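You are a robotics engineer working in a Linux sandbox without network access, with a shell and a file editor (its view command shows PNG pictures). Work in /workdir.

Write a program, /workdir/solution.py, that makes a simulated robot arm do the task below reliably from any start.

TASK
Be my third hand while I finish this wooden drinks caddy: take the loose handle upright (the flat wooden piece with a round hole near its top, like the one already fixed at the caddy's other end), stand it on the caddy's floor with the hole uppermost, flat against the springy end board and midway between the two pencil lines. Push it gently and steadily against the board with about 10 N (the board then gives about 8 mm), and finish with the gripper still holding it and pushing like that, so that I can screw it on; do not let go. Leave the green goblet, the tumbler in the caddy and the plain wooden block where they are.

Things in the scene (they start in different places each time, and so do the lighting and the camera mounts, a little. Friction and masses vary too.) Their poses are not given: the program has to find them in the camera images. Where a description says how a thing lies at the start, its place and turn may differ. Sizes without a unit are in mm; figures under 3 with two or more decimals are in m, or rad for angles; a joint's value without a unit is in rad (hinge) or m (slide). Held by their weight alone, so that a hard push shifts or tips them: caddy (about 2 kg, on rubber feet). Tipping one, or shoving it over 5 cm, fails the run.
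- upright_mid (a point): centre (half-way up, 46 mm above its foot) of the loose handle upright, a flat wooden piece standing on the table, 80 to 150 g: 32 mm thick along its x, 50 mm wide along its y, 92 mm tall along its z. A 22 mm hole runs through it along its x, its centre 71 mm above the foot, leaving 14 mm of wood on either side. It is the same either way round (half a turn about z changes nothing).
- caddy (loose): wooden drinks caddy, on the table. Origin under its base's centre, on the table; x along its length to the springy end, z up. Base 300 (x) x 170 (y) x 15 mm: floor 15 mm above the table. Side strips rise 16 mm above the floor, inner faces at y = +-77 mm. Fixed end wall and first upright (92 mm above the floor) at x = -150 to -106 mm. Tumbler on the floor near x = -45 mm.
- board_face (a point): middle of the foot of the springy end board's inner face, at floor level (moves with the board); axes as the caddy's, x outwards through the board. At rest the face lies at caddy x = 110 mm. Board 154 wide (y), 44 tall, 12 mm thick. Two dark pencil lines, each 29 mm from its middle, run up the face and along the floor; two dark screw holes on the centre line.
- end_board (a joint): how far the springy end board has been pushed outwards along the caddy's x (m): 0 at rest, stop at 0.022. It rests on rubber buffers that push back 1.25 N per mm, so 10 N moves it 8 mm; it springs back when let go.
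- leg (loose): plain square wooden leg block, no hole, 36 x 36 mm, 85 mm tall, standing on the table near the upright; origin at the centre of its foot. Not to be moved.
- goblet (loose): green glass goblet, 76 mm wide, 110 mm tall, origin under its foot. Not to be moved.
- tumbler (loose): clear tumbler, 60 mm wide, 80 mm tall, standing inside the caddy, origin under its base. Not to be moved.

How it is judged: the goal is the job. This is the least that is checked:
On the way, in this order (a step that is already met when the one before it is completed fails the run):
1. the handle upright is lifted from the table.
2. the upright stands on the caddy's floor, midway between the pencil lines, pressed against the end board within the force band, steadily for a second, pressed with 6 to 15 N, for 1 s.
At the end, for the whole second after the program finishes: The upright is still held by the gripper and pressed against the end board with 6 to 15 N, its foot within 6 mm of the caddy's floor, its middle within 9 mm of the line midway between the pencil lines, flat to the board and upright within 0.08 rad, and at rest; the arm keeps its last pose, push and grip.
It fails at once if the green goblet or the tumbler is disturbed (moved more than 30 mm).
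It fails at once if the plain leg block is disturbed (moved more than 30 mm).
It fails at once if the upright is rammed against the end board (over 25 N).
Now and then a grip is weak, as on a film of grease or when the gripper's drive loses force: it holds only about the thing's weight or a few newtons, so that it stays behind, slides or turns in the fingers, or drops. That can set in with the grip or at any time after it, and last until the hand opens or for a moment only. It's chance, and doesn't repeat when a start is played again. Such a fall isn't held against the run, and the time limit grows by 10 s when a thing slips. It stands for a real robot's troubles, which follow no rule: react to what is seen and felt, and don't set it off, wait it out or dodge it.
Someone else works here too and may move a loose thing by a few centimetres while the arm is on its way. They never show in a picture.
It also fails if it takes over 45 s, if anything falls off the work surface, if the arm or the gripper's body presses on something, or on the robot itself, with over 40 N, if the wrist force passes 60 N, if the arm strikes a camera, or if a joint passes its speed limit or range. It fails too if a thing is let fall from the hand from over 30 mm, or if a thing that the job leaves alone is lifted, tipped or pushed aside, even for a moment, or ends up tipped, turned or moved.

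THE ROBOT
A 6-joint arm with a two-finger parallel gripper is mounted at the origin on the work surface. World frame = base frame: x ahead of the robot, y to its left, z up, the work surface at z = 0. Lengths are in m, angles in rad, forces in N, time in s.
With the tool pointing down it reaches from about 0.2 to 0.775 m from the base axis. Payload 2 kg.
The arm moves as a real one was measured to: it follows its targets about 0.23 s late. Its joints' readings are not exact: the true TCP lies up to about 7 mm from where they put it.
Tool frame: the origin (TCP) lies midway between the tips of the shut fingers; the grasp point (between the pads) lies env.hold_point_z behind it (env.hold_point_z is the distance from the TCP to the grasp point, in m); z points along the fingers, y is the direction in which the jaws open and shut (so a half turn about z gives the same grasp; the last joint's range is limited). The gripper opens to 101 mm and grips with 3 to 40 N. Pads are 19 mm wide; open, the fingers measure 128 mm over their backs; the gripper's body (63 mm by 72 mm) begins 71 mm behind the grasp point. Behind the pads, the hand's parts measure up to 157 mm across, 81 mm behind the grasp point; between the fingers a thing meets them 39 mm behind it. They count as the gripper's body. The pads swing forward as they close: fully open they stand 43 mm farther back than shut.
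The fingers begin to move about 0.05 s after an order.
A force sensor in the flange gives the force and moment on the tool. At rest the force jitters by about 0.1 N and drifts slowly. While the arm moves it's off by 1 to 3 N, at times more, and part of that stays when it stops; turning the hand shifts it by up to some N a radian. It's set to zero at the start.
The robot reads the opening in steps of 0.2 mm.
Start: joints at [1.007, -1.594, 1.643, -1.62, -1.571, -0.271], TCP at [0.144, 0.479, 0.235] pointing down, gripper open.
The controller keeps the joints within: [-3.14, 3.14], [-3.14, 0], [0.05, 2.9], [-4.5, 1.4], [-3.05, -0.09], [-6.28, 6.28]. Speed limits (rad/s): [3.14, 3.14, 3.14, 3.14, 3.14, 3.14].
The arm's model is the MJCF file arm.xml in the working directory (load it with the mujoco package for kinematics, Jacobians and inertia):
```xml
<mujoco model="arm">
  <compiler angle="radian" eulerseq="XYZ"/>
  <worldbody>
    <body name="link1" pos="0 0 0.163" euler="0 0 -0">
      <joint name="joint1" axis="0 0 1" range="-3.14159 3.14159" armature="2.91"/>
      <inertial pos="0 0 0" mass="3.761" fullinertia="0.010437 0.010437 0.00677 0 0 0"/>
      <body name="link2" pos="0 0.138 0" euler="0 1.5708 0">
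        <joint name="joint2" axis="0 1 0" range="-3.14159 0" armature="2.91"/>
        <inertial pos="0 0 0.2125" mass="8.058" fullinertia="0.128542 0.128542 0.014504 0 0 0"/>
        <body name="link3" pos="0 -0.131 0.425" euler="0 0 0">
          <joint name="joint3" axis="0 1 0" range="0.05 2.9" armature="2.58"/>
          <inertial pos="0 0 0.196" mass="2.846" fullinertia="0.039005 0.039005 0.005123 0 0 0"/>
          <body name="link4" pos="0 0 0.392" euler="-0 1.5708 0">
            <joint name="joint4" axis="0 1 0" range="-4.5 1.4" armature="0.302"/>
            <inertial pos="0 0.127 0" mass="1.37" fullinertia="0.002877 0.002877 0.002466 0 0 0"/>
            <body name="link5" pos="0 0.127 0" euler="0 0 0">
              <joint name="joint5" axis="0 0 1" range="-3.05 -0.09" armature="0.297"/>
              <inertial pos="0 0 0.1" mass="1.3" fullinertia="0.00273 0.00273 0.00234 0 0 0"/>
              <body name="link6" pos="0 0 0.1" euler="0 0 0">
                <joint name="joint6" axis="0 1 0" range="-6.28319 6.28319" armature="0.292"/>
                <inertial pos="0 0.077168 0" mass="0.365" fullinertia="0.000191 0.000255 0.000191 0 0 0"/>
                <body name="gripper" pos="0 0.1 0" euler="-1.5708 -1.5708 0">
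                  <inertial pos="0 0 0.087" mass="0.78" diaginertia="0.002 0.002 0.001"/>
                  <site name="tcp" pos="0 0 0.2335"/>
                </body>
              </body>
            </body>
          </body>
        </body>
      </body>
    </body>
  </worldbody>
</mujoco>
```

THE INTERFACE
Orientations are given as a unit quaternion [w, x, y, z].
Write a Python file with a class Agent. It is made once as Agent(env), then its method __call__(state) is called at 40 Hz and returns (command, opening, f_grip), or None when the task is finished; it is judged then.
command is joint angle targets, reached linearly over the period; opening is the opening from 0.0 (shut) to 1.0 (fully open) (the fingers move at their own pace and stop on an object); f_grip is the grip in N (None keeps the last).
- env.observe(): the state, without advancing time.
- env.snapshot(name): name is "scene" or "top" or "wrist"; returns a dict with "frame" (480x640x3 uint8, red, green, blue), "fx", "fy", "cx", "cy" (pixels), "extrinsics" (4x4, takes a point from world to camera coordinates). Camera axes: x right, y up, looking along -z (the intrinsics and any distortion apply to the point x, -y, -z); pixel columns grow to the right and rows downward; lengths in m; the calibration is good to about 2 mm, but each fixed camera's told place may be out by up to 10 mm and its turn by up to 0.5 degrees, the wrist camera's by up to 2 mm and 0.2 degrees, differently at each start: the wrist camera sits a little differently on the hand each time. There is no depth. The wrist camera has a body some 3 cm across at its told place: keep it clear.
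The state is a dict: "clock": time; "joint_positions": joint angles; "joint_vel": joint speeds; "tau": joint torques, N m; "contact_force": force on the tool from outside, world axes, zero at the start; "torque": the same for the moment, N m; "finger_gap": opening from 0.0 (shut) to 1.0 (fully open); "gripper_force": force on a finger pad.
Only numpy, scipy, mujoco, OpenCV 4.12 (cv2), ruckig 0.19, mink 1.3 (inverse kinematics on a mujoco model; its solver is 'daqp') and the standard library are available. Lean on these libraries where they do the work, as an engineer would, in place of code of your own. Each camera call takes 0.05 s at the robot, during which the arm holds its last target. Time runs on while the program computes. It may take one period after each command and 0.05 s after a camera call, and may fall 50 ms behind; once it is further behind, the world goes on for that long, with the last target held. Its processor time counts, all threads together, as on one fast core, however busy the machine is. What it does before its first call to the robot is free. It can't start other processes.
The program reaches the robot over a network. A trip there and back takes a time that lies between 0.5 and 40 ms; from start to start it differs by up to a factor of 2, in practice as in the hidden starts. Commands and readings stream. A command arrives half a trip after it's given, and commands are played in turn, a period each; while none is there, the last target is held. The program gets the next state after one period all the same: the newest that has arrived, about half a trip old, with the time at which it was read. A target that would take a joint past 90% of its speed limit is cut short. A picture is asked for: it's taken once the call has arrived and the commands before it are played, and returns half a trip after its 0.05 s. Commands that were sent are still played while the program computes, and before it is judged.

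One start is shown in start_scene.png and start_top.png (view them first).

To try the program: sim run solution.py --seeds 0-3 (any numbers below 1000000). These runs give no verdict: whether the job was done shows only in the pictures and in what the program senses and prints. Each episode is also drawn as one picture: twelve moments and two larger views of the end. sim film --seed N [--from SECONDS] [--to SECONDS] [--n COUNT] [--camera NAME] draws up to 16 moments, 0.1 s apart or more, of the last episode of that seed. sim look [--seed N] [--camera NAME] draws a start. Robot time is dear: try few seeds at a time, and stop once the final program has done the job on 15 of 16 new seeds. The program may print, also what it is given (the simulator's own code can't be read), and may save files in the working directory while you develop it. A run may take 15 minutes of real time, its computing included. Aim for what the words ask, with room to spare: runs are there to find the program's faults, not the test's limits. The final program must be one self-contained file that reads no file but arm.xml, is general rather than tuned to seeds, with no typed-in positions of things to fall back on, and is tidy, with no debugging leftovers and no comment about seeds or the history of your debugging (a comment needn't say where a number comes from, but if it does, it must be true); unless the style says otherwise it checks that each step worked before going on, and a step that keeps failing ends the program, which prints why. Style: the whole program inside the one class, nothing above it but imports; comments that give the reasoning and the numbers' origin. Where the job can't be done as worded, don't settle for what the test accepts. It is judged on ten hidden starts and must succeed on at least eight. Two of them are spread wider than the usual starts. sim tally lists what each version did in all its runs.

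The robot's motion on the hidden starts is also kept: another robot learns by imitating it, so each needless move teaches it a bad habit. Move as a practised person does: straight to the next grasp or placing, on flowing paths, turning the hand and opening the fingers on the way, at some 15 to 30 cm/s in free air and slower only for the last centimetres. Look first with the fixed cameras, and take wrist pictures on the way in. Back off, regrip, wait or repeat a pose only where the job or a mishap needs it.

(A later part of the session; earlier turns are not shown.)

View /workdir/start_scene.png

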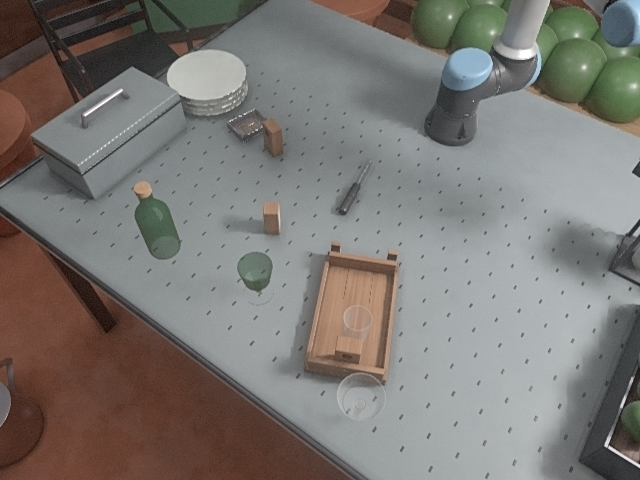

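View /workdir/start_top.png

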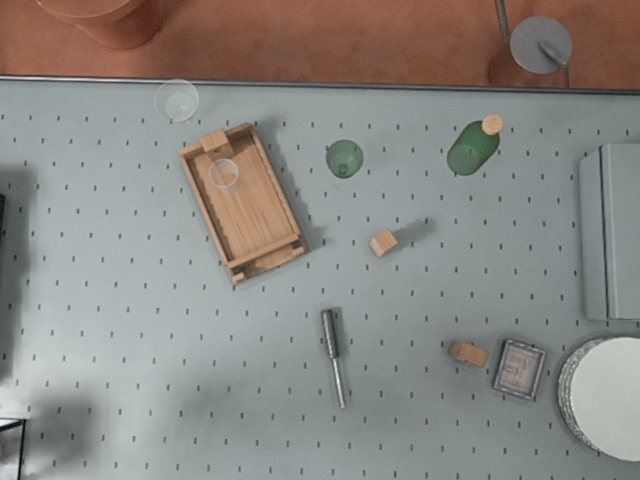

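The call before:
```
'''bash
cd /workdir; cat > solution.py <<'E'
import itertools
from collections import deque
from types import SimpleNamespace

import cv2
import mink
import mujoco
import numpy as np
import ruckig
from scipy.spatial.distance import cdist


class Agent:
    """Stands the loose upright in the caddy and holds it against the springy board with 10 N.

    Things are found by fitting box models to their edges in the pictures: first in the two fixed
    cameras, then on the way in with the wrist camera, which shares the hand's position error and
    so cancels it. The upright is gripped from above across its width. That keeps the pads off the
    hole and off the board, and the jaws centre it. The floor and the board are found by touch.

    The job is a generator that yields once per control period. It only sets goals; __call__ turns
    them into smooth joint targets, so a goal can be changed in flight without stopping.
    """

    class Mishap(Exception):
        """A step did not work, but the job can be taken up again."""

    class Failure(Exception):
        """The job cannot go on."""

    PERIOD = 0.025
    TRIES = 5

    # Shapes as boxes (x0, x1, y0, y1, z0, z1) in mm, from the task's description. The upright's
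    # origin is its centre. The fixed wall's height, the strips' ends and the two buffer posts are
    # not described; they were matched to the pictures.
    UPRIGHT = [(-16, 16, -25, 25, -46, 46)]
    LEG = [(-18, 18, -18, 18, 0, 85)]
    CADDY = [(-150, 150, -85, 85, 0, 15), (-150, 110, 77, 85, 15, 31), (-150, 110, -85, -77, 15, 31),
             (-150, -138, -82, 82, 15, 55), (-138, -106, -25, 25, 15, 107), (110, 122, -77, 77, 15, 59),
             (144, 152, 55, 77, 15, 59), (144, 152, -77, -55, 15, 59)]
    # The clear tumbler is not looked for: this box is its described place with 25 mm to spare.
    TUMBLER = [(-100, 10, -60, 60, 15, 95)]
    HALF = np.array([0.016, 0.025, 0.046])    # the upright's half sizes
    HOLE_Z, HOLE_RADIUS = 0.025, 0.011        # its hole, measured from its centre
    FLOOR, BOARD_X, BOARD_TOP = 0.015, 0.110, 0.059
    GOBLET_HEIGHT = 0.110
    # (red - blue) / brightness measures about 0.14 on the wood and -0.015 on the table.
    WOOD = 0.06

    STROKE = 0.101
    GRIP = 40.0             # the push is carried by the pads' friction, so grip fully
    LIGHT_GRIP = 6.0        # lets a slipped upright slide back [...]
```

View /workdir/pics/z.png

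```text
0 [ 0.492 -0.364] 0.18 0.01 room 0.050 gap 0.072 yaw 2.23 True [np.float64(0.303), np.float64(0.242)] 0.0
1 [ 0.523 -0.213] 0.19 0.01 room 0.013 gap 0.066 yaw 0.66 True [np.float64(0.193), np.float64(0.25)] 0.0849999996611559
2 [ 0.653 -0.267] 0.16 0.01 room 0.050 gap 0.072 yaw -0.72 True [np.float64(0.167), np.float64(0.147)] 0.05900000067339282
3 [ 0.474 -0.281] 0.20 0.01 room 0.050 gap 0.072 yaw 0.89 True [np.float64(0.27), np.float64(0.299)] 0.0
4 [ 0.58  -0.244] 0.18 0.01 room 0.050 gap 0.072 yaw 0.90 True [np.float64(0.204), np.float64(0.175)] 0.05900000084538435
5 [ 0.545 -0.245] 0.18 0.01 room 0.011 gap 0.072 yaw 1.11 True [np.float64(0.207), np.float64(0.24)] 0.08499999975855482
6 [ 0.679 -0.105] 0.19 0.02 room 0.025 gap 0.054 yaw -0.17 False [np.float64(0.059), np.float64(0.267)] 0.1100000000000001
7 [ 0.511 -0.202] 0.19 0.01 room 0.050 gap 0.072 yaw 0.20 True [np.float64(0.234), np.float64(0.254)] 0.058999999603539216
8 [ 0.6   -0.217] 0.19 0.01 room 0.050 gap 0.072 yaw 1.44 True [np.float64(0.16), np.float64(0.182)] 0.05900000124834659
9 [ 0.657 -0.248] 0.19 0.01 room 0.036 gap 0.072 yaw 0.11 True [np.float64(0.116), np.float64(0.149)] 0.0590000003065326
10 [ 0.383 -0.2  ] 0.19 0.01 room 0.050 gap 0.072 yaw -0.90 True [np.float64(0.371), np.float64(0.367)] 0.0
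11 [ 0.577 -0.197] 0.21 0.01 room 0.043 gap 0.072 yaw -0.83 True [np.float64(0.142), np.float64(0.239)] 0.058999999831456915
12 [ 0.548 -0.109] 0.22 0.01 room 0.050 gap 0.072 yaw 1.74 True [np.float64(0.19), np.float64(0.304)] 0.058999999447984335
13 [ 0.391 -0.165] 0.21 0.01 room 0.050 gap 0.072 yaw -0.89 True [np.float64(0.311), np.float64(0.43)] 0.0
14 [ 0.415 -0.2  ] 0.21 0.01 room 0.050 gap 0.072 yaw 0.14 True [np.float64(0.282), np.float64(0.379)] 0.0
15 [ 0.576 -0.127] 0.19 0.01 room 0.027 gap 0.072 yaw 0.13 True [np.float64(0.159), np.float64(0.262)] 0.05900000040973177
3 0.011207926795624224 [ 477.189 -291.273   45.632] 0.032366037368774414
4 0.0012710731771406814 [ 476.385 -290.289   45.061] 0.05750679969787598
5 0.0020930517392382508 [ 475.476 -288.403   45.868] 0.036011457443237305
7 0.00047151484580376104 [ 475.132 -288.081   45.724] 0.03264594078063965
11 0.00036781914432805675 [ 475.434 -287.872   47.637] 0.030783653259277344
13 0.0005412388320136375 [ 475.935 -287.666   48.916] 0.03243875503540039
[[ 1.     0.     0.     0.001]
 [ 0.    -1.    -0.     0.   ]
 [ 0.     0.    -1.     0.001]
 [ 0.     0.     0.     1.   ]] namespace(pose=array([[ 1.   , -0.   , -0.002,  0.001],
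       [-0.   , -1.   , -0.001,  0.   ],
       [-0.002,  0.001, -1.   ,  0.002],
       [ 0.   ,  0.   ,  0.   ,  1.   ]]), shifts=array([[ 0., -0.]]), seen=201, match=np.float64(0.7962990239288739))
15 0.81 [-0.07  -0.     0.182] [-0.     0.001 -0.   ] None [515.49  237.972  -0.   ] 2.763 0.008
16 0.82 [-0.094 -0.     0.28 ] [-0.     0.002 -0.   ] None [515.49  237.972  -0.   ] 2.763 0.008
17 0.78 [-0.513 -0.     0.155] [-0.   -0.01 -0.  ] None [515.49  237.972  -0.   ] 2.763 0.008
18 0.79 [-0.505 -0.     0.18 ] [-0.    -0.012 -0.   ] None [515.49  237.972  -0.   ] 2.763 0.007
19 0.78 [-0.149 -0.    -0.267] [-0.    -0.014 -0.   ] None [515.49  237.972  -0.   ] 2.763 0.008
20 0.74 [ 0.051  0.    -0.338] [-0.    -0.016  0.   ] 0.005176324583021628 [518.68  233.929   0.332] 2.763 0.101
21 0.76 [ 0.127  0.    -0.366] [-0.    -0.018 -0.   ] 0.0013326950625520563 [518.294 235.241   1.324] 2.764 0.095
22 0.77 [ 0.173  0.    -0.308] [ 0.   -0.02 -0.  ] 0.00016858833752484293 [518.444 235.214   3.334] 2.763 0.085
23 0.78 [ 0.113  0.    -0.242] [-0.    -0.019  0.   ] 0.00034159869913202384 [518.791 235.186   3.537] 2.764 0.088
24 0.78 [ 0.093  0.    -0.145] [-0.    -0.019 -0.   ] 2.8939004137758033e-05 [518.762 235.177   3.459] 2.764 0.086
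25 0.78 [ 0.051  0.    -0.139] [-0.    -0.018  0.   ] 0.0013067769052514467 [517.589 235.724   3.468] 2.763 0.087
26 0.73 [ 0.191  0.    -0.021] [-0.    -0.013  0.   ] 0.0009167041486949868 [518.48  235.523   3.543] 2.762 0.096
27 0.73 [ 0.231  0.    -0.062] [-0.    -0.013  0.   ] 0.0001263710244988811 [518.475 235.502   3.516] 2.761 0.092
28 0.65 [0.388 0.    0.027] [-0.    -0.004  0.   ] 0.0007454941313942533 [517.79  235.796   3.492] 2.762 0.092
29 0.71 [ 0.375  0.    -0.158] [ 0.   -0.01  0.  ] 0.0018560629131882513 [516.103 236.571   3.479] 2.762 0.096
30 0.70 [ 0.455  0.    -0.183] [-0.    -0.009  0.   ] 0.06462177650614148 [456.083 260.521   3.474] 2.762 0.099
```

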